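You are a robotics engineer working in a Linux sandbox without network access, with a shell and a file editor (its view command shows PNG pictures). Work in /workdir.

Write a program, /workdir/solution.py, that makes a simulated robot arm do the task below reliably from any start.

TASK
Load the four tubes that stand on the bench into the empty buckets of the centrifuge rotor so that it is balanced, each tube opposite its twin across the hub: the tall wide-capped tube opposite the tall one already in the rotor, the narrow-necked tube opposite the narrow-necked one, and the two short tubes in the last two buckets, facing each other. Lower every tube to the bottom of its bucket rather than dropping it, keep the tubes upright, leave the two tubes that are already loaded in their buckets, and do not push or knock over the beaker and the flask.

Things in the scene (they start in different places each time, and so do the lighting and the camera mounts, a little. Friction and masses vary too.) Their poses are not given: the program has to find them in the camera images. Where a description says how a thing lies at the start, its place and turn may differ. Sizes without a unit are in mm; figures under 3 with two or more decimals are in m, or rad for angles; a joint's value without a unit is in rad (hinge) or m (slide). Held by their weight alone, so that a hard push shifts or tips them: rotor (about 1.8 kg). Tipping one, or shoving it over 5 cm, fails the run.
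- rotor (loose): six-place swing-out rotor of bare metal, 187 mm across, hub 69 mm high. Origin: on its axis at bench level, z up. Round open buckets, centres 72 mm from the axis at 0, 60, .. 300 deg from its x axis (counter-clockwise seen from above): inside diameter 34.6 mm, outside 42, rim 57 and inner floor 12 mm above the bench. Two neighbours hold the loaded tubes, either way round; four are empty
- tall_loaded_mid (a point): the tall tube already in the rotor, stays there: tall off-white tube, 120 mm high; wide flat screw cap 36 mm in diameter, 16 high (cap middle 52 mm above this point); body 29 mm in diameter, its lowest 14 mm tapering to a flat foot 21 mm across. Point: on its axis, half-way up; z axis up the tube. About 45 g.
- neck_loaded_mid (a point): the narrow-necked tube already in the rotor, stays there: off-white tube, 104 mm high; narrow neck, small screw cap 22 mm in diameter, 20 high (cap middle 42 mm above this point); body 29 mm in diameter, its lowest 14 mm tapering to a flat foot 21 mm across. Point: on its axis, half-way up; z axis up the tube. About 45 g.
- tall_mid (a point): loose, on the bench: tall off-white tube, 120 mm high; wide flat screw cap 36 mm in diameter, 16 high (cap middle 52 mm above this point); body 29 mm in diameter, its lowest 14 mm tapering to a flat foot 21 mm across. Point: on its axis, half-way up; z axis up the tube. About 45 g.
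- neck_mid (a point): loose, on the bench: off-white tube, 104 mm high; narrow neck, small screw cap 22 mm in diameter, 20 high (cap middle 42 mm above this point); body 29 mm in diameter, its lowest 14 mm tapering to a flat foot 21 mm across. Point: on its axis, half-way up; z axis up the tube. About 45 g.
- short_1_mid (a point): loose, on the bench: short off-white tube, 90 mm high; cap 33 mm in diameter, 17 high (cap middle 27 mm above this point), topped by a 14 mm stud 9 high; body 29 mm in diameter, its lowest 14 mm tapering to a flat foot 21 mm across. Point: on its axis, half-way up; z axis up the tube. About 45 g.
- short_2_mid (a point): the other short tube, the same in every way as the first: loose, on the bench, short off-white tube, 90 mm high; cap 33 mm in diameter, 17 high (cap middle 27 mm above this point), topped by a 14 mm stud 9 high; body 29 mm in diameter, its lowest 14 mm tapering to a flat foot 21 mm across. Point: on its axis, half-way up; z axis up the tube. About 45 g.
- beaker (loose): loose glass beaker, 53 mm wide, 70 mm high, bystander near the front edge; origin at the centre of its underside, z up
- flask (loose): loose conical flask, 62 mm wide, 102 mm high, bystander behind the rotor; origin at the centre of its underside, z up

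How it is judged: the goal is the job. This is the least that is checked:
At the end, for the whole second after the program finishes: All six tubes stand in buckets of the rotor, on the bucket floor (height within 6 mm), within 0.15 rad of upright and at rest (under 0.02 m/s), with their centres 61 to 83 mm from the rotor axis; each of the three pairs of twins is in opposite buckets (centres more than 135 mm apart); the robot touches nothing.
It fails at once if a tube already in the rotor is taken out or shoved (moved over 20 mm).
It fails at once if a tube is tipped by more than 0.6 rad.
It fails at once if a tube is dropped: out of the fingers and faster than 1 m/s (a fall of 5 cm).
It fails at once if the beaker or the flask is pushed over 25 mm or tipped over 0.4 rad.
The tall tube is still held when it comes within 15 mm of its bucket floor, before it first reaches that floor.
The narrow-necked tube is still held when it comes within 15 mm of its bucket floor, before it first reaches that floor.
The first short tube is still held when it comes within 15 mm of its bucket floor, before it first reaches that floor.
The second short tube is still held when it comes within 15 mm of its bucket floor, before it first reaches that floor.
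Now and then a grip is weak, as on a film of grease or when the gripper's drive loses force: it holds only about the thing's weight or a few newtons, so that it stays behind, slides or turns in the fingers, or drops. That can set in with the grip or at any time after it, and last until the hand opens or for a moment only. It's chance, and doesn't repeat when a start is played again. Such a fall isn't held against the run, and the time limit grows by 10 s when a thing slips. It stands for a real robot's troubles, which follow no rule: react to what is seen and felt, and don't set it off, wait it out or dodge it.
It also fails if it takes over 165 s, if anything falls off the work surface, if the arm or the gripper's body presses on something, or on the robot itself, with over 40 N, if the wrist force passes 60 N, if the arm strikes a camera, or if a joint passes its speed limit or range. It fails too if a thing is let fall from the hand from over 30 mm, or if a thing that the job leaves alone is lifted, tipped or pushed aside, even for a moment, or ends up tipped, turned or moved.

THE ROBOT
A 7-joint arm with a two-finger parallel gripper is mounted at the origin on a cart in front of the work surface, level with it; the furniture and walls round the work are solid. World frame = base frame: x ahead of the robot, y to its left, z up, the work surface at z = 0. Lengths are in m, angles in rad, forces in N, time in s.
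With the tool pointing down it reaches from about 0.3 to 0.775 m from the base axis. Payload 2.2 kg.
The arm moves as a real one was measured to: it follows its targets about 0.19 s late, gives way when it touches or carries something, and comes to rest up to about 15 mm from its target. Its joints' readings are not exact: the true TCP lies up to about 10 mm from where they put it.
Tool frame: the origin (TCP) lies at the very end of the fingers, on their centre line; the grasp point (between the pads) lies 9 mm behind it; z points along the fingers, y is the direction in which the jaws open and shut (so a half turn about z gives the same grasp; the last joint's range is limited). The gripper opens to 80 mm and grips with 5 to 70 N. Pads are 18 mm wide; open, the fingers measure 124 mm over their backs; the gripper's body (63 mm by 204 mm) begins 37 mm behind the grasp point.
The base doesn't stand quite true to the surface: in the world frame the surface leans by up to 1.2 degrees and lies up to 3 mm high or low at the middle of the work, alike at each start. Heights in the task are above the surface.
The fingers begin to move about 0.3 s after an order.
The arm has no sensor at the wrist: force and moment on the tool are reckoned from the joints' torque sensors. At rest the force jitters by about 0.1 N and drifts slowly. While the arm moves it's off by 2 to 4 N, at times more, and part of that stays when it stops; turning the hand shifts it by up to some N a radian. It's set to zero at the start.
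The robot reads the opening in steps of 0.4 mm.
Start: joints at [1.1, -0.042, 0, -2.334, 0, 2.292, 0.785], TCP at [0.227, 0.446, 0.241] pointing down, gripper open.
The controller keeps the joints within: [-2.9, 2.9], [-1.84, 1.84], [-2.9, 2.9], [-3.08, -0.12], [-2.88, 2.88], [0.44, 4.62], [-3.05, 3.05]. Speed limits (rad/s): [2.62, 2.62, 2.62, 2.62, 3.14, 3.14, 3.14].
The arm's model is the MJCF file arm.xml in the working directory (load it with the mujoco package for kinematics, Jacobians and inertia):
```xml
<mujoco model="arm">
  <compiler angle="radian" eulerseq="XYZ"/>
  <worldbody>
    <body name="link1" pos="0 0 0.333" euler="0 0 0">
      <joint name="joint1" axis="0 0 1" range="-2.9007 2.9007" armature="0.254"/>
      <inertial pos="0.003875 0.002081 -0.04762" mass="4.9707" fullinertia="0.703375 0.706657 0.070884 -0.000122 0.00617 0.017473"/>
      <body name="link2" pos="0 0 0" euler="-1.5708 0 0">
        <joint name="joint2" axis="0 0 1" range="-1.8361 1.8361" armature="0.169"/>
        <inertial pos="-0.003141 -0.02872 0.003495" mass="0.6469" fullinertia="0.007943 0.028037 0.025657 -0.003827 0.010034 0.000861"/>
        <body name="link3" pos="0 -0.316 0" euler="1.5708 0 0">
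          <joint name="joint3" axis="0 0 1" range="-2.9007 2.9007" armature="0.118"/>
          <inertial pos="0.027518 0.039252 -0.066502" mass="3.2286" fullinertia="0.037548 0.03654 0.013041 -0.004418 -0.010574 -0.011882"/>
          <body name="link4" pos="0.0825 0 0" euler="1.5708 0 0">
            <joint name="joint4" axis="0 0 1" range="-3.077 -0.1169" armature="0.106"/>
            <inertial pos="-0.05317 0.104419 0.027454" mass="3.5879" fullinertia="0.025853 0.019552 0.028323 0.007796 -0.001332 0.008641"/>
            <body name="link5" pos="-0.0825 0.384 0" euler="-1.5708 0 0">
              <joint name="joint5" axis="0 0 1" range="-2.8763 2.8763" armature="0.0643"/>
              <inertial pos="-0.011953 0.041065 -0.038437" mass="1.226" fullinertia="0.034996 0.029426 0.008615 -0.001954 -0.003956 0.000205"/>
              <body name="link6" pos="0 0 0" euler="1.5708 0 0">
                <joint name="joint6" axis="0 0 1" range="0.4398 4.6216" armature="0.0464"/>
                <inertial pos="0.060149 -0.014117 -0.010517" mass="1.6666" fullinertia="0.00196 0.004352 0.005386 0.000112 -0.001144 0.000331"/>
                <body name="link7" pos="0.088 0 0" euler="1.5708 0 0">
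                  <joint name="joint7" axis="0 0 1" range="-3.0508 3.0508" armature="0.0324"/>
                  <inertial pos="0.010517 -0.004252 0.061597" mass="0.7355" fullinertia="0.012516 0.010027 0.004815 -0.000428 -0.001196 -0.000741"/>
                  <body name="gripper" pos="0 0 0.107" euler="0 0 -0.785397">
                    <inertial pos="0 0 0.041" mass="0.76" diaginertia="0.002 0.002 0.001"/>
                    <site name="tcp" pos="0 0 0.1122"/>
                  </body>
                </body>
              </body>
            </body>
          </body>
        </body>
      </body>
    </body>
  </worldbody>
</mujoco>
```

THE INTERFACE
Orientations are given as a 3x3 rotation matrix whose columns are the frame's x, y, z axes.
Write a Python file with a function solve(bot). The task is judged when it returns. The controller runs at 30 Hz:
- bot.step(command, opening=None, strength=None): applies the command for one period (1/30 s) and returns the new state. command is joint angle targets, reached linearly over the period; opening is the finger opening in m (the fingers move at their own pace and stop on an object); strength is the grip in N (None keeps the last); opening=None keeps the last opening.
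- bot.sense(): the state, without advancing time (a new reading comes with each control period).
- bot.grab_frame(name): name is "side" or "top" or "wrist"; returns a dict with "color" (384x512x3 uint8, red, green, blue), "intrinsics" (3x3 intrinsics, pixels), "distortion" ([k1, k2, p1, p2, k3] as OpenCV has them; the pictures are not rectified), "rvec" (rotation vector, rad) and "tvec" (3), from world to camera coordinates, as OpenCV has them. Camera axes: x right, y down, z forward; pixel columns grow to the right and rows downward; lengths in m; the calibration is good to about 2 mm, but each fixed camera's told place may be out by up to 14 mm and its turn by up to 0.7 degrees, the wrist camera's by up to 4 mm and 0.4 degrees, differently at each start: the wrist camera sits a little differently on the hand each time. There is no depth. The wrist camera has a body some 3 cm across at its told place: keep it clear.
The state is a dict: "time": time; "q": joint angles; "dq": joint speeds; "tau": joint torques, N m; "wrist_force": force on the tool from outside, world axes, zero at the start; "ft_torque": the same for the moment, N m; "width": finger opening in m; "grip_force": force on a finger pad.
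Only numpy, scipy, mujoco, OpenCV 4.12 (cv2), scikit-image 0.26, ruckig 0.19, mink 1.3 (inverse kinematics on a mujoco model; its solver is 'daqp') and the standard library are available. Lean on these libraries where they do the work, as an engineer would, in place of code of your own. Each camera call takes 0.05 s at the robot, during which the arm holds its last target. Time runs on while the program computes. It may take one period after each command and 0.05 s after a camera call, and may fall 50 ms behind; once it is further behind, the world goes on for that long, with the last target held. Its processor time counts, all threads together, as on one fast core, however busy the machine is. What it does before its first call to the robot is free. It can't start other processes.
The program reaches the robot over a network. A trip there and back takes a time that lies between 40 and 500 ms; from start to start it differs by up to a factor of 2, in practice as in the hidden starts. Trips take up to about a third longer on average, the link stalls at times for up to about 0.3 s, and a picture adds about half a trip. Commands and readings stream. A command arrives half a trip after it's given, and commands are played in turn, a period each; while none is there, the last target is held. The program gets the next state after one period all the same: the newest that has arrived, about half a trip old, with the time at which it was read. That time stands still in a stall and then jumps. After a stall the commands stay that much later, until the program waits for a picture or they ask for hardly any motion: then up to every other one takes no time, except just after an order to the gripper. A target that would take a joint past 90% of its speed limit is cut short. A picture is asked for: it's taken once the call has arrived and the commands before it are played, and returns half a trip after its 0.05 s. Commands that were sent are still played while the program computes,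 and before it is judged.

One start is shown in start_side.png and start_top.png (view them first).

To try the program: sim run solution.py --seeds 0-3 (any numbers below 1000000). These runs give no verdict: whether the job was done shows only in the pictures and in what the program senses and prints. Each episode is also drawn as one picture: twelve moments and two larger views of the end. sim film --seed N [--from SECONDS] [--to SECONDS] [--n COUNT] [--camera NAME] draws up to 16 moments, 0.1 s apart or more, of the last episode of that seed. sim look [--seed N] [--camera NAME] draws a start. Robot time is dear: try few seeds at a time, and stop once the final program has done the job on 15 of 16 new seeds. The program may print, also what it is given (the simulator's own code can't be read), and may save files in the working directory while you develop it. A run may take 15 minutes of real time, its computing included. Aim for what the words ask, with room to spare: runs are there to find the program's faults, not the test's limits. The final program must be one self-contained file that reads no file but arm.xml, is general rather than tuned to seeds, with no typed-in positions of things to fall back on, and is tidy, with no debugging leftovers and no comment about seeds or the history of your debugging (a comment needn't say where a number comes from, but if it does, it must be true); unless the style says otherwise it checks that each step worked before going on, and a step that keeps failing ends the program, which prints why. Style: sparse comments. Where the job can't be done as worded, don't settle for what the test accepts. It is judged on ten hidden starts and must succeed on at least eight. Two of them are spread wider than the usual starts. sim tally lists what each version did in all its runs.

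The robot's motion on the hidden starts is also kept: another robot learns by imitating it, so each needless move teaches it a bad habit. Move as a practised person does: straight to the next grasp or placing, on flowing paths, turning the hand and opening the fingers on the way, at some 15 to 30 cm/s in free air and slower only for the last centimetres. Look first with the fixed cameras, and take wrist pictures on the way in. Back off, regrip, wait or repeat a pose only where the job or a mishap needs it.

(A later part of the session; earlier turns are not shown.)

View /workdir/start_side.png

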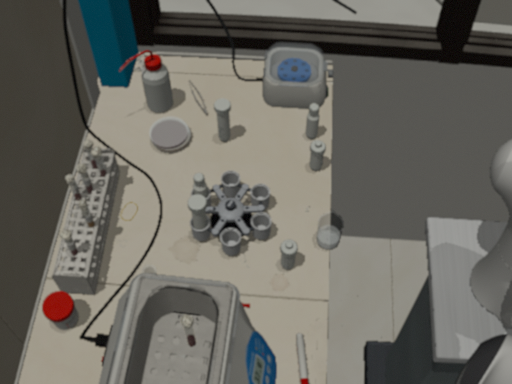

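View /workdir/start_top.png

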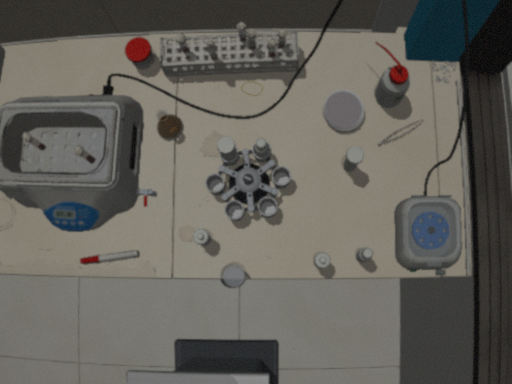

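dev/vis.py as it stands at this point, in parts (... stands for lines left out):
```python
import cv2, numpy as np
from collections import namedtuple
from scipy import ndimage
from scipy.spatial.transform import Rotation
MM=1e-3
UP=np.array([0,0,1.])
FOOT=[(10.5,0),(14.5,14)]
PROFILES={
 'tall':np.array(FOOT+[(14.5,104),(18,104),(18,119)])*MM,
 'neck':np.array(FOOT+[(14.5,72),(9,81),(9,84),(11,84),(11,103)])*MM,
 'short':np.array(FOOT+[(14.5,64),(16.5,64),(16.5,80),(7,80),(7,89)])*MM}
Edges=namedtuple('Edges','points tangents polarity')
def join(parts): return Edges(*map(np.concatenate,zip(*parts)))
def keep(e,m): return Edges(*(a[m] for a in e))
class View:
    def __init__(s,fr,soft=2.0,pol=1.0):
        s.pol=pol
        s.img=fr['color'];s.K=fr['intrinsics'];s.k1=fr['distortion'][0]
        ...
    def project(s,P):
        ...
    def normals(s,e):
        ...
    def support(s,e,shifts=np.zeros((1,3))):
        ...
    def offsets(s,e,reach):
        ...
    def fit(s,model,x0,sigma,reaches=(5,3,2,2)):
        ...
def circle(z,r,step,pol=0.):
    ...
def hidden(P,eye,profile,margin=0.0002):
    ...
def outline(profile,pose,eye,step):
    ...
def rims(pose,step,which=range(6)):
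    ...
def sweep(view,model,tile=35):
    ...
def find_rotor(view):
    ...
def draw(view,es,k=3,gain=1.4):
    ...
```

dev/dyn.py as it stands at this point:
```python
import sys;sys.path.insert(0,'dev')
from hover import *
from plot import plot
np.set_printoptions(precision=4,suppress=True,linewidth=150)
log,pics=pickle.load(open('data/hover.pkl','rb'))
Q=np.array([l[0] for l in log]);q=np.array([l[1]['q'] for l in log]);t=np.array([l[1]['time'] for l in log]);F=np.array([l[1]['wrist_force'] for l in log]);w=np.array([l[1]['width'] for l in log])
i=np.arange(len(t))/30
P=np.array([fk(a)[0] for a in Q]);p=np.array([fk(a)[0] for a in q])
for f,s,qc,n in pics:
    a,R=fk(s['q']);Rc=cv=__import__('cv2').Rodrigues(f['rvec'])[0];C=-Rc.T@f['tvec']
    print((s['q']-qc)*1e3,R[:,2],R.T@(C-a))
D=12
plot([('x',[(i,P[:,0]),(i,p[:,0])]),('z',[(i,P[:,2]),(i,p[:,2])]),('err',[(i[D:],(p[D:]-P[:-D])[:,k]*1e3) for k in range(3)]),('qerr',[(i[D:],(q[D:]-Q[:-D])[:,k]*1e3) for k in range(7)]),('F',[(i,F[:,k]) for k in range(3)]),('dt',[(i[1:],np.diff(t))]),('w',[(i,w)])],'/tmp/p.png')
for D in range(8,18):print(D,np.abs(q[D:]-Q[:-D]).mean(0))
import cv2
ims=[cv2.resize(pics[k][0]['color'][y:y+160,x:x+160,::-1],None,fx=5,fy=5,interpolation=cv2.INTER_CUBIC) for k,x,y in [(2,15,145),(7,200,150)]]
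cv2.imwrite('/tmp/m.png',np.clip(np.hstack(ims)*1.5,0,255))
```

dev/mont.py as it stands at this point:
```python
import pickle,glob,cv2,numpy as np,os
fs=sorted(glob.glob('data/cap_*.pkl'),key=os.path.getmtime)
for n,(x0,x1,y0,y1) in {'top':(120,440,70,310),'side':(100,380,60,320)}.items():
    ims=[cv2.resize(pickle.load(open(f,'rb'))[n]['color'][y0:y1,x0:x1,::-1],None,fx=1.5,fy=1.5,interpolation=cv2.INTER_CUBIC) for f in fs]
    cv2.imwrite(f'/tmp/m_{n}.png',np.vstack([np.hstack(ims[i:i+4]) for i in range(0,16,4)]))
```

```bash
cd /workdir; cat > solution.py <<'E'
"""Load four tubes into a centrifuge rotor, each opposite its twin.

The fixed cameras give the layout. One wrist picture above each tube and one above each
bucket give the last millimetres. Everything is found by matching known outlines to edges.
"""
import itertools
from collections import deque, namedtuple
from dataclasses import dataclass, field

import cv2
import mink
import mujoco
import numpy as np
import ruckig
from scipy import ndimage
from scipy.spatial.transform import Rotation

MM = 1e-3
DT = 1 / 30
UP = np.array([0.0, 0.0, 1.0])
EYE3 = np.eye(3)

# Profiles are (radius, height) from the foot up; grip is the height at which the pads close.
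Kind = namedtuple("Kind", "name profile height cap_radius grip")


def make_kind(name, upper_profile, height, cap_radius, grip):
    profile = np.array([(10.5, 0), (14.5, 14), *upper_profile]) * MM
    return Kind(name, profile, height * MM, cap_radius * MM, grip * MM)


TALL = make_kind("tall", [(14.5, 104), (18, 104), (18, 119)], 120, 18, 110)
NECK = make_kind("narrow-necked", [(14.5, 72), (9, 81), (9, 84), (11, 84), (11, 103)], 104, 11, 92)
SHORT = make_kind("short", [(14.5, 64), (16.5, 64), (16.5, 80), (7, 80), (7, 89)], 90, 16.5, 71)
KINDS = (TALL, NECK, SHORT)
BUCKET_CIRCLE, BUCKET_RIM, BUCKET_FLOOR = 0.072, 0.057, 0.012

# Obstacles are rows of (x, y, half length, half width, corner radius, top).
FURNITURE = np.array([
    (0.640, 0.310, 0.115, 0.165, 0.020, 0.210),  # water bath
    (0.500, 0.270, 0.020, 0.050, 0.030, 0.175),  # its control panel
    (0.535, 0.110, 0.010, 0.020, 0.008, 0.075),  # its tap
    (0.460, -0.530, 0.055, 0.050, 0.025, 0.110),  # mini centrifuge
    (0.780, -0.450, 0.000, 0.000, 0.040, 0.190),  # wash bottle
])
GRID_STEP = 0.004
BENCH_GRID = np.stack(np.meshgrid(np.arange(0.33, 0.75, GRID_STEP), np.arange(-0.46, 0.135, GRID_STEP),
                                  [0.0], indexing="ij"), -1)[:, :, 0]

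GRASP_DEPTH = 0.009
GRIP_FORCE = 25.0
FINGER_GAP = 0.012
# Edges of one pad as the wrist camera sees them with the jaws fully open, in the tool frame.
PAD_EDGES = MM * np.array([
    [(8.0, 39.3, -6.7), (8.0, 48.9, -6.6)], [(8.0, 48.9, -6.9), (8.0, 48.8, -20.2)],
    [(8.0, 47.7, -20.8), (-9.7, 50.3, -15.9)], [(-1.2, 35.8, -13.7), (-1.2, 37.8, -7.4)]])

FREE_SPEED, NEAR_SPEED, BUCKET_SPEED = 0.28, 0.12, 0.055
TURN_RADIUS = 0.15
ATTEMPTS = 4


class Failure(Exception):
    pass


def unit(angle):
    return np.array([np.cos(angle), np.sin(angle), 0.0])


def rotation(rotvec):
    return Rotation.from_rotvec(rotvec).as_matrix()


def distance_xy(a, b):
    return np.linalg.norm((np.asarray(a) - b)[..., :2], axis=-1)


def lattice(x, y, z, step):
    axes = [step * np.arange(-round(r / step), round(r / step) + 1) for r in (x, y, z)]
    return np.stack(np.meshgrid(*axes), -1).reshape(-1, 3)


# ---------------------------------------------------------------- outlines

class Edges(namedtuple("Edges", "points tangents polarity")):
    """Points on an outline; polarity > 0 where the left of the tangent should be the brighter side."""

    @staticmethod
    def join(parts):
        return Edges(*map(np.concatenate, zip(*parts)))

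    def where(self, mask):
        return Edges(*(a[mask] for a in self))

    def placed(self, position, turn=EYE3):
        return Edges(self.points @ turn.T + position, self.tangents @ turn.T, self.polarity)


def circle(radius, height, step, polarity=0.0):
    angle = np.linspace(0, 2 * np.pi, max(8, int(2 * np.pi * radius / step)), endpoint=False)
    out = np.c_[np.cos(angle), np.sin(angle), 0 * angle]
    return Edges(radius * out + height * UP, out[:, [1, 0, 2]] * [-1, 1, 0], np.full(len(out), polarity))


def line(a, b, count, polarity):
    share = (np.arange(count)[:, None] + 0.5) / max(count, 1)
    return Edges(a + share * (b - a), np.tile((b - a) / np.linalg.norm(b - a), (count, 1)), np.full(count, polarity))


def hidden_by(profile, points, eye):
    """Which points a solid of revolution hides from the eye, all in the solid's frame."""
    rays = eye - points
    rays /= np.linalg.norm(rays, axis=1, keepdims=True)
    probes = points[:, None] + rays[:, None] * (0.15 * np.linspace(0.1, 1, 24) ** 2)[:, None]
    radius = np.interp(probes[..., 2], profile[:, 1], profile[:, 0], left=0, right=0)
    return (np.hypot(probes[..., 0], probes[..., 1]) < radius - 0.2 * MM).any(1)


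def tube_outline(kind, grip_point, turn, eye, step):
    """The visible edges of a tube: upward faces are light, walls are dark."""
    foot = grip_point - kind.grip * turn[:, 2]
    eye = (eye - foot) @ turn
    profile = kind.profile
    faces = np.diff(np.vstack([(0, 0), profile, (0, profile[-1, 1])]), axis=0)
    parts = []
    for i, (radius, height) in enumerate(profile):
        below, above = faces[i], faces[i + 1]
        if above[0] >= 0 and i > 1:
            continue
        ring = circle(radius, height, step)
        sight = eye - ring.points
        sight = np.c_[-sight[:, 2], (sight[:, :2] * ring.points[:, :2]).sum(1) / radius]
        if i < 2:
            ring.polarity[:] = -0.5
            parts.append(ring.where((sight @ below > 0) != (sight @ above > 0)))
        elif below[0] == 0:
            ring.polarity[:] = np.where(sight @ below > 0, 1.0, 0.3)
            parts.append(ring)
    bearing = np.arctan2(eye[1], eye[0])
    for (r0, z0), (r1, z1) in zip(profile[:-1], profile[1:]):
        cosine = (r0 + (r1 - r0) * (eye[2] - z0) / (z1 - z0)) / np.hypot(*eye[:2]) if z1 > z0 else 1
        for side in (1, -1) if abs(cosine) < 1 else ():
            out = unit(bearing + side * np.arccos(cosine))
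            a, b = (r0 * out + z0 * UP, r1 * out + z1 * UP)[::side]
            sight = (eye - a) / np.linalg.norm(eye - a)
            length = np.sqrt(max((b - a) @ (b - a) - ((b - a) @ sight) ** 2, 0))
            parts.append(line(a, b, round(length / step), -0.5))
    edges = Edges.join(parts)
    return edges.where(~hidden_by(profile, edges.points, eye)).placed(foot, turn)


def rim_outline(step):
    return Edges.join([circle(0.0214, BUCKET_RIM, step, 0.5), circle(0.0175, BUCKET_RIM, step, -0.5)])


def rotor_outline(step):
    rim = rim_outline(step)
    return Edges.join([rim.placed(BUCKET_CIRCLE * unit(k * np.pi / 3)) for k in range(6)])


def pad_outline():
    return Edges.join([line(*(edge * [1, side, 1])[::side], 14, 1.0) for side in (1, -1) for edge in PAD_EDGES])


# ---------------------------------------------------------------- pictures

class View:
    """A calibrated picture, reduced to its edges."""

    def __init__(self, frame, faint):
        self.intrinsics = np.asarray(frame["intrinsics"])
        self.k1 = frame["distortion"][0]
        self.turn = rotation(np.ravel(frame["rvec"]))
        self.eye = -self.turn.T @ np.ravel(frame["tvec"])
        image = cv2.GaussianBlur(frame["color"].astype(np.float32), (0, 0), 0.6)
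        gx, gy = cv2.Scharr(image, -1, 1, 0, scale=1 / 32), cv2.Scharr(image, -1, 0, 1, scale=1 / 32)
        mean = np.full((1, 3), 1 / 3, np.float32)
        xx, xy, yy, gx, gy = (cv2.transform(a, mean) for a in (gx * gx, gx * gy, gy * gy, gx, gy))
        energy = xx + yy
        norm = (energy + np.sqrt(energy * cv2.GaussianBlur(energy, (0, 0), 2.0))) / 2 + faint ** 2
        self.tensor = cv2.merge([xx, xy, yy])
        self.field = cv2.merge([(xx - yy) / norm, 2 * xy / norm, gx / np.sqrt(norm), gy / np.sqrt(norm)])

    def project(self, points):
        x, y, z = np.moveaxis((points - self.eye) @ self.turn.T, -1, 0)
        x, y = x / z, y / z
        scale = self.intrinsics[0, 0] * (1 + self.k1 * np.minimum(x * x + y * y, 1.0))
        return np.stack([x * scale + self.intrinsics[0, 2], y * scale + self.intrinsics[1, 2]], -1)

    def in_frame(self, points):
        pixels = self.project(points)
        return ((pixels > 3) & (pixels < np.array(self.field.shape[1::-1]) - 4)).all(-1)

    def normals(self, edges):
        along = self.project(edges.points + 1e-4 * edges.tangents) - self.project(edges.points)
        return along[:, ::-1] * [1, -1] / (np.linalg.norm(along, axis=1, keepdims=True) + 1e-12)

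    def support(self, edges, shifts):
        """How well the picture bears out the outline at each shift: 0 by chance, about 1 when it is there."""
        if not len(edges.points):
            return np.zeros(len(shifts))
        n = self.normals(edges)
        weights = np.c_[n[:, 0] ** 2 - n[:, 1] ** 2, 2 * n[:, 0] * n[:, 1], edges.polarity[:, None] * n]
        pixels = self.project(edges.points + shifts[:, None]).astype(np.float32)
        samples = cv2.remap(self.field, pixels, None, cv2.INTER_LINEAR).reshape(len(shifts), -1)
        return samples @ weights.astype(np.float32).ravel() / len(n)

    def search(self, edges, shifts):
        scores = self.support(edges, shifts)
        return shifts[scores.argmax()], scores.max()

    def sweep(self, outline_at, tile=26):
        scores = np.zeros(BENCH_GRID.shape[:2], np.float32)
        for i, j in itertools.product(*(range(0, n, tile) for n in scores.shape)):
            cells = BENCH_GRID[i:i + tile, j:j + tile]
            middle = cells.mean((0, 1))
            found = self.support(outline_at(middle), (cells - middle).reshape(-1, 3))
            scores[i:i + tile, j:j + tile] = found.reshape(cells.shape[:2])
        return scores

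    def nearest_edges(self, pixels, normals, reach):
        steps = np.arange(-reach - 1.0, reach + 2.0)
        probes = (pixels[:, None] + steps[:, None] * normals[:, None]).astype(np.float32)
        xx, xy, yy = np.moveaxis(cv2.remap(self.tensor, probes, None, cv2.INTER_LINEAR), -1, 0)
        nx, ny = normals[:, :1], normals[:, 1:]
        across = np.maximum(xx * nx * nx + 2 * xy * nx * ny + yy * ny * ny, 0)
        slope = np.sqrt(across)
        left, mid, right = slope[:, :-2], slope[:, 1:-1], slope[:, 2:]
        peak = (mid >= left) & (mid > right)
        weight = peak * ((across / (xx + yy + 1e-6)) ** 3 * across / (across + 2.0))[:, 1:-1]
        offset = steps[1:-1] + peak * (left - right) / np.minimum(2 * (left - 2 * mid + right), -1e-6)
        best = np.arange(len(pixels)), np.argmax(weight * mid ** 0.2 * np.exp(-(offset / reach) ** 2 / 2), 1)
        return offset[best], weight[best]

    def fit(self, outline_at, position, turn, spread, reaches=(5, 3, 2, 2), axes=EYE3):
        """Refine a pose, with a prior of the given spread along and about the axes. Returns it and the share matched."""
        prior = np.asarray(spread, float) ** -2
        moved, matched = np.zeros(6), 0.0
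        for reach in reaches:
            edges = outline_at(position, turn)
            if len(edges.points) < 12:
                return position, turn, 0.0
            pixels, normals = self.project(edges.points), self.normals(edges)
            offset, weight = self.nearest_edges(pixels, normals, reach)
            motions = [*axes.T, *(np.cross(axis, edges.points - position) for axis in axes.T)]
            jacobian = np.stack([((self.project(edges.points + 1e-5 * m) - pixels) * normals).sum(1) / 1e-5
                                 for m in motions], 1)
            change = np.zeros(6)
            for _ in range(4):
                robust = weight / 4 / (1 + ((offset - jacobian @ change) / (0.4 * reach)) ** 2) ** 2
                change = np.linalg.solve(jacobian.T @ (robust[:, None] * jacobian) + np.diag(prior),
                                         jacobian.T @ (robust * offset) - prior * moved)
            moved += change
            position, turn = position + axes @ change[:3], rotation(axes @ change[3:]) @ turn
            matched = np.mean((weight > 0.2) & (np.abs(offset - jacobian @ change) < 1.5))
        return position, turn, matched


# ---------------------------------------------------------------- the scene

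@dataclass(eq=False)
class Tube:
    kind: Kind
    grip_point: np.ndarray
    turn: np.ndarray = field(default_factory=lambda: EYE3)

    @property
    def foot(self):
        return self.grip_point - self.kind.grip * self.turn[:, 2]

    def obstacle(self):
        return (*self.grip_point[:2], 0, 0, max(self.kind.cap_radius, 0.0145), self.foot[2] + self.kind.height)

    def hides(self, points, eye):
        return hidden_by(self.kind.profile + [MM, 0], (points - self.foot) @ self.turn, (eye - self.foot) @ self.turn)


@dataclass
class Scene:
    hub: np.ndarray
    rotor_turn: np.ndarray
    loaded: dict = field(default_factory=dict)
    wanted: dict = field(default_factory=dict)
    loose: list = field(default_factory=list)
    glassware: np.ndarray = None
    doubt: float = 0.028

    def bucket(self, index):
        return self.hub + self.rotor_turn @ (BUCKET_CIRCLE * unit(index * np.pi / 3) + BUCKET_FLOOR * UP)

    def seated(self, index, kind):
        return Tube(kind, self.bucket(index) + kind.grip * UP)

    def loaded_tubes(self):
        return [self.seated(*item) for item in self.loaded.items()]

    def fixtures(self):
        rotor = [(*self.hub[:2], 0, 0, 0.094, self.hub[2] + 0.058), (*self.hub[:2], 0, 0, 0.020, self.hub[2] + 0.069)]
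        furniture = FURNITURE + [0, 0, 0, 0, self.doubt, 0]
        return np.vstack([furniture, self.glassware, rotor, *(t.obstacle() for t in self.loaded_tubes())])

    def obstacles(self):
        return np.vstack([self.fixtures(), *(t.obstacle() for t in self.loose)])

    def anchor(self, shift):
        """Carry the first wrist sighting's correction over to all that the fixed cameras found."""
        if self.doubt:
            self.hub = self.hub + shift
            self.glassware[:, :2] += shift[:2]
            for tube in self.loose:
                tube.grip_point = tube.grip_point + shift
            self.doubt = 0.0


def find_rotor(view):
    rim = rim_outline(0.008)
    rims = view.sweep(rim.placed)
    best = -np.inf, None, None
    for angle in np.radians(np.arange(0, 60, 2)):
        cells = [BUCKET_CIRCLE / GRID_STEP * unit(angle + k * np.pi / 3) for k in range(6)]
        total = sum(cv2.warpAffine(rims, np.array([[1, 0, -y], [0, 1, -x]]), rims.shape[::-1]) for x, y, _ in cells) / 6
        if total.max() > best[0]:
            best = total.max(), BENCH_GRID.reshape(-1, 3)[total.argmax()], angle
    if best[0] < 0.25:
        raise Failure("the rotor is not to be seen")
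    spread = [0.005, 0.005, 1e-5, 1e-5, 1e-5, 0.03]
    return view.fit(rotor_outline(0.005).placed, best[1], rotation(best[2] * UP), spread, (2, 2))[:2]


def sighting(views, tube, others=(), above=-1.0):
    """Best place and score of a tube near where it is expected, the views being allowed to disagree a little."""
    shifts, total = lattice(0.008, 0.008, 0, 0.002), 0
    for view, slack in zip(views, (1, 5)):
        edges = tube_outline(tube.kind, tube.grip_point, tube.turn, view.eye, 0.003)
        seen = edges.points[:, 2] > above
        for other in others:
            seen &= ~other.hides(edges.points, view.eye)
        share = max(seen.sum() / np.sum(edges.points[:, 2] > above), 0.01)
        scores = ndimage.maximum_filter(view.support(edges.where(seen), shifts).reshape(9, 9), slack).ravel()
        total = total + (share * scores + (1 - share) * 0.5) / len(views)
    return tube.grip_point + shifts[total.argmax()], total.max()


def find_loaded(scene, views):
    score = {(k, kind.name): sighting(views, scene.seated(k, kind), above=BUCKET_RIM + 0.008)[1]
             for k in range(6) for kind in (TALL, NECK)}
    pairs = [(k, (k + step) % 6) for k in range(6) for step in (1, -1)]
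    tall, neck = max(pairs, key=lambda pair: score[pair[0], TALL.name] + score[pair[1], NECK.name])
    scene.loaded = {tall: TALL, neck: NECK}
    scene.wanted = {k: scene.loaded.get((k + 3) % 6, SHORT) for k in range(6) if k not in scene.loaded}


def find_glassware(scene, top, side):
    cells = BENCH_GRID.reshape(-1, 3)
    clear = distance_xy(cells, scene.hub) > 0.11
    lip, belly = circle(0.0265, 0.070, 0.006), circle(0.029, 0.012, 0.006, -1.0)
    lips = top.sweep(lip.placed) + ndimage.maximum_filter(side.sweep(lip.placed), 3)
    beaker = cells[np.argmax(lips.ravel() * (clear & (cells[:, 0] < 0.46)))]
    flask = cells[np.argmax(top.sweep(belly.placed).ravel() * (clear & (cells[:, 0] > 0.56)))]
    scene.glassware = np.array([(*beaker[:2], 0, 0, 0.032, 0.072), (*flask[:2], 0, 0, 0.034, 0.050),
                                (*flask[:2], 0, 0, 0.020, 0.104)])


def find_standing(scene, views, kinds):
    """The most likely places for upright tubes of the given kinds, and their scores."""
    best = np.full(BENCH_GRID.shape[:2], -1.0)
    for kind in KINDS:
        top, side = (v.sweep(lambda c: tube_outline(kind, c + kind.grip * UP, EYE3, v.eye, 0.006)) for v in views)
        best = np.maximum(best, top + ndimage.maximum_filter(side, 3))
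    for *centre, radius in [(*scene.hub, 0.1), (*scene.glassware[0, :3], 0.04), (*scene.glassware[1, :3], 0.04)]:
        best[distance_xy(BENCH_GRID, centre) < radius] = -1
    places = []
    for _ in range(len(kinds) + 3):
        peak = BENCH_GRID.reshape(-1, 3)[best.argmax()]
        best[distance_xy(BENCH_GRID, peak) < 0.045] = -1
        places.append({kind.name: sighting(views, Tube(kind, peak + kind.grip * UP), scene.loaded_tubes())
                       for kind in KINDS})
    choice = max(itertools.permutations(places, len(kinds)),
                 key=lambda chosen: sum(place[kind.name][1] for place, kind in zip(chosen, kinds)))
    return [(Tube(kind, place[kind.name][0]), place[kind.name][1]) for place, kind in zip(choice, kinds)]


def survey(top, side):
    scene = Scene(*find_rotor(top))
    side.eye = side.eye + scene.hub - find_rotor(side)[0]
    find_loaded(scene, (top, side))
    find_glassware(scene, top, side)
    scene.loose = [tube for tube, _ in find_standing(scene, (top, side), list(scene.wanted.values()))]
    return scene


# ---------------------------------------------------------------- clearance and paths
# A hand pose is (x, y, z, yaw, tilt about world x, tilt about world y); no tilt points straight down.

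def hand_turn(pose):
    pose = np.asarray(pose)
    tilt = Rotation.from_rotvec(pose[..., [4, 5, 5]] * [1, 1, 0])
    return (tilt * Rotation.from_rotvec(pose[..., 3:4] * UP)).as_matrix() * [1, -1, -1]


def hand_pose(position, yaw):
    return np.r_[position, yaw, 0.0, 0.0]


def hand_points(opening, held=None):
    """Points on the underside of the hand, its camera, the wrist and any held tube, in the tool frame."""
    parts = [lattice(0.03, 0.1, 0, 0.0125) * [1.26, 1.02, 1] - 0.046 * UP,
             lattice(0.016, 0.016, 0, 0.016) + [0.067, -0.002, -0.077], circle(0.05, -0.112, 0.025).points]
    for depth, back in ((0, 0.014), (0.02, 0.016), (0.04, 0.022)):
        parts.append([(x, side * (opening / 2 + y), -depth) for x in (-0.01, 0.01) for y in (0, back) for side in (1, -1)])
    if held is not None:
        parts += [circle(0.0145, GRASP_DEPTH * -1 + held.grip * share, 0.01).points for share in (0.5, 1)]
    return np.vstack(parts)


def clearances(poses, points, obstacles):
    """Least gap between the hand and each obstacle, for each pose."""
    world = (points @ np.swapaxes(hand_turn(poses), 1, 2) + poses[:, None, :3]).astype(np.float32)
    x, y, z = (world[..., k, None] for k in range(3))
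    ox, oy, half_x, half_y, radius, top = obstacles.T.astype(np.float32)
    dx, dy = np.maximum(np.abs(x - ox) - half_x, 0), np.maximum(np.abs(y - oy) - half_y, 0)
    return np.maximum(np.sqrt(dx * dx + dy * dy) - radius, z - top).min(1)


def arch(start, end, rise, points, obstacles):
    """The lowest curve that leaves straight up and keeps clear of everything on its way to the end pose."""
    u = np.linspace(0, 1, 121)[:, None]
    lift = np.r_[UP, 0, 0, 0]
    needed = min(0.022, clearances(end[None], points, obstacles).min() - 0.002)
    for apex in max(start[2] + rise, end[2]) + np.arange(0, 0.2, 0.02):
        first = start + lift * max(rise, 0.4 * (apex - start[2]) * (rise > 0))
        second, third = first + lift * (apex - first[2]), end + lift * (apex - end[2])
        curve = (1 - u) ** 3 * first + 3 * u * (1 - u) ** 2 * second + 3 * u ** 2 * (1 - u) * third + u ** 3 * end
        gaps = clearances(curve[::6], points, obstacles)
        if (gaps >= np.minimum(needed, gaps[0] - 0.002)).all():
            break
    return np.vstack([start, curve])


def descent(start, end, lined_up):
    """Down to the end pose, having come into line with it within the first lined_up metres."""
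    drop = np.linspace(0, 1, 101)[:, None]
    share = np.minimum(drop * max(start[2] - end[2], lined_up) / lined_up, 1)
    path = start + (1 - (1 - share) ** 2) * (end - start)
    path[:, 2] = start[2] + drop[:, 0] * (end[2] - start[2])
    return path


def timed(path, speed, end_speed=0.0, start_speed=0.0):
    """One pose per control period along the path, with limited acceleration and jerk."""
    steps = np.diff(path, axis=0)
    lengths = np.sqrt((steps[:, :3] ** 2).sum(1) + TURN_RADIUS ** 2 * (steps[:, 3:] ** 2).sum(1))
    along = np.r_[0, np.cumsum(lengths + 1e-9)]
    request, profile = ruckig.InputParameter(1), ruckig.Trajectory(1)
    request.current_velocity, request.target_velocity = [start_speed], [end_speed]
    request.target_position = [along[-1]]
    request.max_velocity, request.max_acceleration, request.max_jerk = [speed], [0.8], [4.0]
    ruckig.Ruckig(1).calculate(request, profile)
    count = max(1, round(profile.duration / DT))
    reached = [profile.at_time(profile.duration * k / count)[0][0] for k in range(1, count + 1)]
    return np.stack([np.interp(reached, along, column) for column in path.T], 1)


Job = namedtuple("Job", "tube bucket pick_yaw place_yaw")
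YAWS = np.radians(np.arange(-175, 215, 5))


def open_width(kind):
    return 2 * (kind.cap_radius + FINGER_GAP)


def yaw_costs(tube, obstacles):
    """For each yaw and obstacle, what gripping the tube there costs in risk, counted in seconds."""
    poses = np.array([hand_pose(tube.grip_point - GRASP_DEPTH * UP, yaw) for yaw in YAWS])
    gaps = clearances(poses, hand_points(open_width(tube.kind)), obstacles)
    swing = YAWS - np.arctan2(tube.grip_point[1], tube.grip_point[0])
    beyond_range = np.abs(np.pi / 4 - swing) > 2.75
    return (np.maximum(0.024 - gaps, 0) / 0.009) ** 3 + 1e4 * beyond_range[:, None]


def plan(scene, pose, held=None):
    """The next job of the cheapest order in which the hand can do all that remain."""
    fixtures, slots = scene.fixtures(), list(scene.wanted)
    tubes = scene.loose + ([held] if held else [])
    goals = [scene.seated(k, scene.wanted[k]) for k in slots]
    sites = tubes + goals
    obstacles = np.vstack([*(site.obstacle() for site in sites), fixtures])
    costs = [yaw_costs(site, obstacles) for site in sites]
    turning = np.abs(YAWS[:, None] - YAWS)

    def leg(length, turn):
        return np.hypot(length, TURN_RADIUS * turn) / FREE_SPEED + 0.15 * turn

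    memo = {}

    def onward(site, present):
        """Cost for each yaw of the visit to a site and all that follows, and the site and yaw that come next."""
        if (site, present) not in memo:
            others = [*(present - {site}), *range(len(sites), len(obstacles))]
            picking = site < len(tubes)
            after = present - {site} if picking else present | {site}
            options = following(site if picking else None, after)
            total, choice = np.zeros(len(YAWS)), None
            if options:
                table = np.hstack([leg(distance_xy(sites[site].grip_point, sites[k].grip_point), turning)
                                   + onward(k, after)[0] for k in options])
                total, choice = table.min(1), [(options[k // len(YAWS)], k % len(YAWS)) for k in table.argmin(1)]
            memo[site, present] = total + costs[site][:, others].max(1), choice
        return memo[site, present]

    def following(carried, present):
        if carried is None:
            return [k for k in present if k < len(tubes)]
        return [k for k in range(len(tubes), len(sites)) if k not in present and sites[k].kind is tubes[carried].kind]

    standing = frozenset(range(len(scene.loose)))
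    firsts = following(len(tubes) - 1 if held else None, standing)
    table = np.array([leg(distance_xy(pose[:3], sites[k].grip_point), np.abs(YAWS - pose[3])) + onward(k, standing)[0]
                      for k in firsts])
    first, yaw = np.unravel_index(table.argmin(), table.shape)
    if held:
        return Job(held, slots[firsts[first] - len(tubes)], None, YAWS[yaw])
    goal, place_yaw = onward(firsts[first], standing)[1][yaw]
    return Job(tubes[firsts[first]], slots[goal - len(tubes)], YAWS[yaw], YAWS[place_yaw])


# ---------------------------------------------------------------- the arm

class Arm:
    """Streams hand poses to the soft, late servo, feeding its friction, damping and inertia forward."""

    JOINT_STIFFNESS = np.array([40, 30, 50, 25, 35, 25, 10.0])
    JOINT_DAMPING = np.array([4, 6, 5, 5, 3, 2, 1.0])
    HAND_STIFFNESS = np.array([400, 400, 400, 15, 15, 15.0])
    HAND_DAMPING = np.array([37, 37, 37, 2, 2, 2.0])
    FRICTION = np.array([0.6, 0.8, 0.6, 0.5, 0.6, 0.72, 0.22])
    BIAS = np.array([-0.1, -1.1, 0, 1.0, 0, 0.12, 0])

    def __init__(self, bot):
        self.model = mujoco.MjModel.from_xml_path("arm.xml")
        self.data = mujoco.MjData(self.model)
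        self.configuration = mink.Configuration(self.model)
        self.reach = mink.FrameTask("tcp", "site", position_cost=1.0, orientation_cost=0.3)
        self.elbow = mink.PostureTask(self.model, cost=[0, 0, 0.02, 0, 0, 0, 0])
        self.elbow.set_target(np.zeros(7))
        self.bot, self.state = bot, bot.sense()
        self.configuration.update(self.state["q"])
        position, turn = self.measured()
        self.pose = hand_pose(position, np.arctan2(turn[1, 0], turn[0, 0]))
        self.joints, self.rate, self.sliding = self.solve(self.pose), np.zeros(7), np.zeros(7)
        self.sent = deque([self.pose] * 40, maxlen=40)
        self.trim = np.zeros(3)
        self.lag = 15
        self.order = {}

    def forward(self, joints):
        self.data.qpos[:] = joints
        mujoco.mj_kinematics(self.model, self.data)
        return self.data.site_xpos[0].copy(), self.data.site_xmat[0].reshape(3, 3).copy()

    def measured(self):
        return self.forward(self.state["q"])

    def solve(self, pose):
        target = mink.SE3.from_rotation_and_translation(mink.SO3.from_matrix(hand_turn(pose)), pose[:3])
        self.reach.set_target(target)
        for _ in range(2):
            self.configuration.integrate_inplace(
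                mink.solve_ik(self.configuration, [self.reach, self.elbow], DT, "daqp", damping=1e-6), DT)
        return self.configuration.q.copy()

    def off_course(self):
        """From the hand to the nearest of the poses it may be acting on, given the link's delay."""
        due = np.array(self.sent)[-self.lag - 6:-self.lag + 3, :3]
        position = self.measured()[0]
        spans = np.diff(due, axis=0)
        share = np.clip(((position - due[:-1]) * spans).sum(1) / ((spans ** 2).sum(1) + 1e-12), 0, 1)
        gaps = due[:-1] + share[:, None] * spans - position
        return gaps[np.linalg.norm(gaps, axis=1).argmin()]

    def step(self, pose, steer=(1, 1, 1)):
        self.trim = np.clip(self.trim + 0.9 * DT * np.clip(self.off_course(), -0.003, 0.003) * steer, -0.006, 0.006)
        joints = self.solve(pose)
        rate = (joints - self.joints) / DT
        self.sliding = np.clip(self.sliding + np.clip(rate * DT / 0.0006, -0.5, 0.5), -1, 1)
        self.data.qpos[:] = joints
        mujoco.mj_forward(self.model, self.data)
        jacobian, inertial = np.zeros((6, 7)), np.zeros(7)
        mujoco.mj_jacSite(self.model, self.data, jacobian[:3], jacobian[3:], 0)
        mujoco.mj_mulM(self.model, self.data, inertial, np.clip((rate - self.rate) / DT, -6, 6))
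        stiffness = np.diag(self.JOINT_STIFFNESS) + jacobian.T * self.HAND_STIFFNESS @ jacobian
        damping = np.diag(self.JOINT_DAMPING) + jacobian.T * self.HAND_DAMPING @ jacobian
        torque = self.FRICTION * self.sliding + self.BIAS + damping @ rate + 0.7 * inertial
        target = joints + np.linalg.solve(stiffness, torque) + np.linalg.pinv(jacobian)[:, :3] @ self.trim
        limits = self.model.jnt_range
        self.state = self.bot.step(np.clip(target, limits[:, 0] + 0.03, limits[:, 1] - 0.03), **self.order)
        self.pose, self.joints, self.rate, self.order = pose, joints, rate, {}
        self.sent.append(pose)

    def jaws(self, opening):
        self.order = {"opening": opening, "strength": GRIP_FORCE}

    def follow(self, poses, alarm=None, steer=(1, 1, 1)):
        """Returns False, having braked, if the alarm goes off on the way."""
        for i, pose in enumerate(poses):
            self.step(pose, steer)
            if alarm and alarm():
                ahead = poses[i:]
                for k in np.cumsum(np.linspace(1, 0, 8)[1:]):
                    self.step(np.array([np.interp(k, np.arange(len(ahead)), c) for c in ahead.T]), (0, 0, 0))
                return False
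        return True

    def wait(self, seconds, until=None):
        for _ in range(round(seconds / DT)):
            if until and until():
                return True
            self.step(self.pose, (0, 0, 0))
        return False

    def grab(self, camera):
        frame = self.bot.grab_frame(camera)
        self.state = self.bot.sense()
        self.sent.extend([self.pose] * self.sent.maxlen)
        return frame


# ---------------------------------------------------------------- the job

class Loader:
    def __init__(self, bot):
        self.arm = arm = Arm(bot)
        wrist = arm.grab("wrist")
        began = arm.state["time"]
        self.mount_wrist_camera(View(wrist, 1.5))
        top, side = arm.grab("top"), arm.grab("side")
        trip = ((arm.state["time"] - began) / 2 - 0.05) / 1.5
        arm.lag = int(np.clip(round(trip / DT) + 2, 4, 22))
        self.scene = survey(View(top, 3.0), View(side, 3.0))
        self.rise = 0.0
        self.held_width = None

    def mount_wrist_camera(self, view):
        """Learn how the camera really sits on the hand from where it sees the pads."""
        position, turn = self.arm.measured()
        self.told_eye, self.told_turn = (view.eye - position) @ turn, view.turn @ turn
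        pads = pad_outline()
        shift, _ = view.search(pads.placed(position, turn), lattice(0.006, 0.006, 0.006, 0.001))
        seen, _, matched = view.fit(pads.placed, position + shift, turn, [0.004] * 3 + [1e-5] * 3, (3, 2, 2))
        self.mount_error = (seen - position) @ turn if matched > 0.5 else np.zeros(3)

    def look(self):
        """A wrist picture, with the hand's position and orientation when it was taken."""
        self.arm.wait(2 * DT)
        view = View(self.arm.grab("wrist"), 1.5)
        turn = view.turn.T @ self.told_turn
        position = view.eye - turn @ self.told_eye
        view.eye = view.eye - turn @ self.mount_error
        return view, position, turn

    def travel(self, end, opening, held=None, alarm=None):
        obstacles = self.scene.obstacles()
        path = arch(self.arm.pose, end, self.rise, hand_points(opening, held), obstacles)
        self.rise = 0.0
        return self.arm.follow(timed(path, FREE_SPEED), alarm)

    def sight_tube(self, view, kind, grip_point, reach):
        def outline_at(point, turn, step=0.0015):
            edges = tube_outline(kind, point, turn, view.eye, step)
            return edges.where(view.in_frame(edges.points))

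        shift, _ = view.search(outline_at(grip_point, EYE3, 0.004), lattice(reach, reach, 0, 0.0016))
        grip_point = grip_point + shift
        shift, _ = view.search(outline_at(grip_point, EYE3, 0.003), lattice(0.004, 0.004, 0.004, 0.001))
        grip_point, _, matched = view.fit(outline_at, grip_point + shift, EYE3, [0.005] * 3 + [0.01] * 3, (3, 2, 2))
        return Tube(kind, grip_point), matched

    def sight_rotor(self, view, held):
        scene = self.scene
        rims = rotor_outline(0.003)
        points = rims.placed(scene.hub, scene.rotor_turn).points
        seen = view.in_frame(points)
        for tube in [held, *scene.loaded_tubes()]:
            seen &= ~tube.hides(points, view.eye)
        rims = rims.where(seen)
        coarse = rims.where(slice(None, None, 3)).placed(scene.hub, scene.rotor_turn)
        shift, _ = view.search(coarse, lattice(0.012, 0.012, 0.0045, 0.0015))
        return view.fit(rims.placed, scene.hub + shift, scene.rotor_turn, [0.005] * 3 + [0.008, 0.008, 0.02], (3, 2, 2))

    def sight_held(self, view, expected, hand):
        def outline_at(point, turn):
            edges = tube_outline(expected.kind, point, turn, view.eye, 0.0015)
            return edges.where(view.in_frame(edges.points))

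        grip_point, turn, matched = view.fit(outline_at, expected.grip_point, expected.turn,
                                             [0.003, 0.001, 0.003, 0.01, 0.05, 1e-5], (8, 5, 3, 2), hand)
        return Tube(expected.kind, grip_point, turn), matched

    def pick(self, job):
        arm, scene, tube = self.arm, self.scene, job.tube
        opening = open_width(tube.kind)
        above = tube.foot + (tube.kind.height + 0.03 + scene.doubt) * UP
        arm.jaws(opening)
        self.travel(hand_pose(above, job.pick_yaw), opening)
        view, _, _ = self.look()
        seen, matched = self.sight_tube(view, tube.kind, tube.grip_point, 0.016 + scene.doubt)
        print("tube", tube.kind.name, np.round((seen.grip_point - tube.grip_point) / MM, 1), round(matched, 2))
        if matched < 0.4:
            raise Failure("no tube")
        scene.anchor(seen.grip_point - tube.grip_point)
        tube.grip_point = seen.grip_point
        end = hand_pose(tube.grip_point - GRASP_DEPTH * UP, job.pick_yaw)
        poses = timed(descent(arm.pose, end, arm.pose[2] - tube.foot[2] - tube.kind.height - 0.004), NEAR_SPEED)
        arm.follow(poses[:-5])
        arm.jaws(0.0)
        arm.follow(poses[-5:])
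        arm.wait(2.5, lambda: arm.state["grip_force"] > 0.5 * GRIP_FORCE)
        position, turn = arm.measured()
        print(" grip", np.round((position - end[:3]) / MM, 1), arm.state["width"], arm.state["grip_force"], arm.state["time"])
        self.held_width = arm.state["width"]
        scene.loose.remove(tube)
        self.rise = 0.035
        return Tube(tube.kind, ((tube.grip_point - position) @ turn) * [1, 0, 1], turn.T)

    def place(self, job, in_hand):
        arm, scene, kind = self.arm, self.scene, in_hand.kind
        floor = scene.bucket(job.bucket)
        above = floor + (BUCKET_RIM - BUCKET_FLOOR + 0.028 + kind.grip - GRASP_DEPTH) * UP
        self.travel(hand_pose(above, job.place_yaw), self.held_width, kind)
        view, position, turn = self.look()
        expected = Tube(kind, position + turn @ in_hand.grip_point, turn @ in_hand.turn)
        held, matched = self.sight_held(view, expected, turn)
        print(" held", np.round((held.grip_point - expected.grip_point) @ turn / MM, 1), np.round((held.foot - expected.foot) @ turn / MM, 1), round(matched, 2), arm.state["width"])
        hub, rotor_turn, matched = self.sight_rotor(view, held)
        print(" rotor", np.round((hub - scene.hub) / MM, 1), np.round(Rotation.from_matrix(rotor_turn).as_rotvec(), 3), round(matched, 2))
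        scene.hub, scene.rotor_turn = hub, rotor_turn
        foot = hand_turn(arm.pose) @ ((held.foot - position) @ turn)
        end = hand_pose(scene.bucket(job.bucket) - foot - 0.004 * UP, job.place_yaw)
        poses = timed(descent(arm.pose, end, 0.016), BUCKET_SPEED)
        base = arm.state["wrist_force"].copy()
        ok = arm.follow(poses, lambda: arm.state["wrist_force"][2] - base[2] > 7, (1, 1, 0))
        arm.wait((arm.lag + 2) * DT)
        print(" seat", ok, np.round((arm.measured()[0] - end[:3]) / MM, 1), np.round(arm.state["wrist_force"] - base, 1), arm.state["time"])
        if not ok:
            raise Failure("jam")
        arm.jaws(open_width(kind))
        arm.wait(2.0, lambda: arm.state["width"] > self.held_width + 0.003)
        scene.loaded[job.bucket] = scene.wanted.pop(job.bucket)
        self.rise = kind.height - kind.grip + GRASP_DEPTH + 0.012

    def run(self):
        while self.scene.wanted:
            job = plan(self.scene, self.arm.pose)
            print("job", job.tube.kind.name, np.round(job.tube.foot, 3), job.bucket, np.degrees([job.pick_yaw, job.place_yaw]), self.arm.state["time"])
            self.place(job, self.pick(job))
        self.arm.follow(timed(np.array([self.arm.pose, self.arm.pose + np.r_[0.09 * UP, 0, 0, 0]]), FREE_SPEED))
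        self.look()


def solve(bot):
    cv2.setNumThreads(1)
    try:
        Loader(bot).run()
    except Failure as failure:
        print("Stopped:", failure)
E
cat > dev/t4.py <<'E'
import sys,time,pickle,glob,os;sys.path.insert(0,'.');sys.path.insert(0,'dev')
import solution as S
from solution import *
np.set_printoptions(precision=2,suppress=True,linewidth=170)
cv2.setNumThreads(1)
fs=sorted(glob.glob(sys.argv[1]),key=os.path.getmtime)[-16:]
ims=[]
for f in fs:
    D=pickle.load(open(f,'rb'));t=time.process_time()
    V=[View(D[n],3.) for n in ('top','side')]
    sc=survey(*V);t1=time.process_time();job=plan(sc,hand_pose([.227,.446,.24],1.1));t2=time.process_time()
    ls=np.array([[sighting(V,sc.seated(k,kind),above=.065)[1] for k in range(6)] for kind in (TALL,NECK)])
    prs=sorted([ls[0,k]+ls[1,(k+s)%6] for k in range(6) for s in (1,-1)])
    fs5=find_standing(sc,V,[TALL,NECK,SHORT,SHORT])
    print(f[-10:-4],f'{t1-t:.2f} {t2-t1:.2f} loaded margin {prs[-1]-prs[-2]:.2f}',np.array([s for _,s in fs5]),np.array([max(sighting(V,Tube(k,t.foot+k.grip*UP),sc.loaded_tubes())[1] for k in KINDS if k is not t.kind) for t,_ in fs5]),job.tube.kind.name,np.degrees(job[2:]))
    I=cv2.resize(D['top']['color'][...,::-1],None,fx=1.5,fy=1.5,interpolation=cv2.INTER_CUBIC);v=V[0]
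    for tb in sc.loose+sc.loaded_tubes(): cv2.putText(I,tb.kind.name[0],tuple((v.project(tb.grip_point)*1.5+[8,-8]).astype(int)),0,.6,(0,255,0))
    for g in sc.glassware[:2]: cv2.circle(I,tuple((v.project(np.r_[g[:2],g[5]*.7])*1.5).astype(int)),24,(0,0,255))
    ims.append(I[105:465,170:650])
ims+=[ims[0]*0]*(-len(ims)%4)
cv2.imwrite('/tmp/m.png',np.vstack([np.hstack(ims[i:i+4]) for i in range(0,len(ims),4)]))
E
OMP_NUM_THREADS=1 python dev/t4.py 'data/cap_*.pkl'
```

View /tmp/m.png

```text
9d26aa 0.87 0.06 loaded margin 0.59 [1.09 0.81 0.69 0.58] [0.66 0.68 0.62 0.57] short [-65. -40.]
2c7b48 0.89 0.05 loaded margin 0.31 [1.09 0.8  0.86 0.89] [0.69 0.66 0.81 0.87] short [-25.  -5.]
f50aa3 0.83 0.05 loaded margin 0.21 [1.   0.93 0.74 0.79] [0.7  0.81 0.82 0.8 ] short [30. 20.]
56d485 0.84 0.05 loaded margin 0.73 [1.35 0.8  0.85 0.85] [0.77 0.68 0.84 0.76] narrow-necked [-105.  -70.]
f61bf5 0.87 0.05 loaded margin 0.20 [1.13 0.88 0.81 0.78] [0.71 0.75 0.8  0.84] short [90. 90.]
4e9500 0.79 0.05 loaded margin 0.31 [0.68 1.   0.77 0.77] [0.45 0.82 0.77 0.79] short [65. 95.]
5fe789 0.84 0.06 loaded margin 0.25 [0.98 0.87 0.82 0.68] [0.73 0.7  0.68 0.65] short [90. 40.]
ead18d 0.73 0.05 loaded margin 0.34 [1.05 0.9  0.86 0.76] [0.7  0.81 0.66 0.77] short [210.  70.]
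c2a3be 0.89 0.06 loaded margin 0.61 [1.15 0.93 0.82 0.78] [0.71 0.8  0.83 0.74] short [95. 95.]
9c71ba 0.74 0.04 loaded margin 0.55 [1.03 0.72 0.77 0.75] [0.71 0.56 0.76 0.7 ] short [ 20. -10.]
1402e0 0.78 0.05 loaded margin 0.44 [1.09 0.82 0.78 0.75] [0.68 0.65 0.79 0.72] short [120. 120.]
0e6ebc 0.82 0.06 loaded margin 0.45 [0.94 0.73 0.82 0.76] [0.52 0.64 0.58 0.61] short [95. 95.]
169f39 0.87 0.05 loaded margin 0.38 [1.07 0.93 0.84 0.74] [0.72 0.72 0.74 0.79] short [60. 40.]
9904ef 0.85 0.06 loaded margin 0.47 [1.17 0.96 0.83 0.69] [0.73 0.83 0.8  0.81] short [65. 80.]
63c27e 0.85 0.06 loaded margin 0.71 [1.09 0.9  0.84 0.85] [0.6  0.67 0.89 0.8 ] short [65. 35.]
d9e418 0.86 0.06 loaded margin 0.11 [0.92 1.   0.79 0.8 ] [0.7  0.77 0.78 0.79] short [  5. -10.]
```

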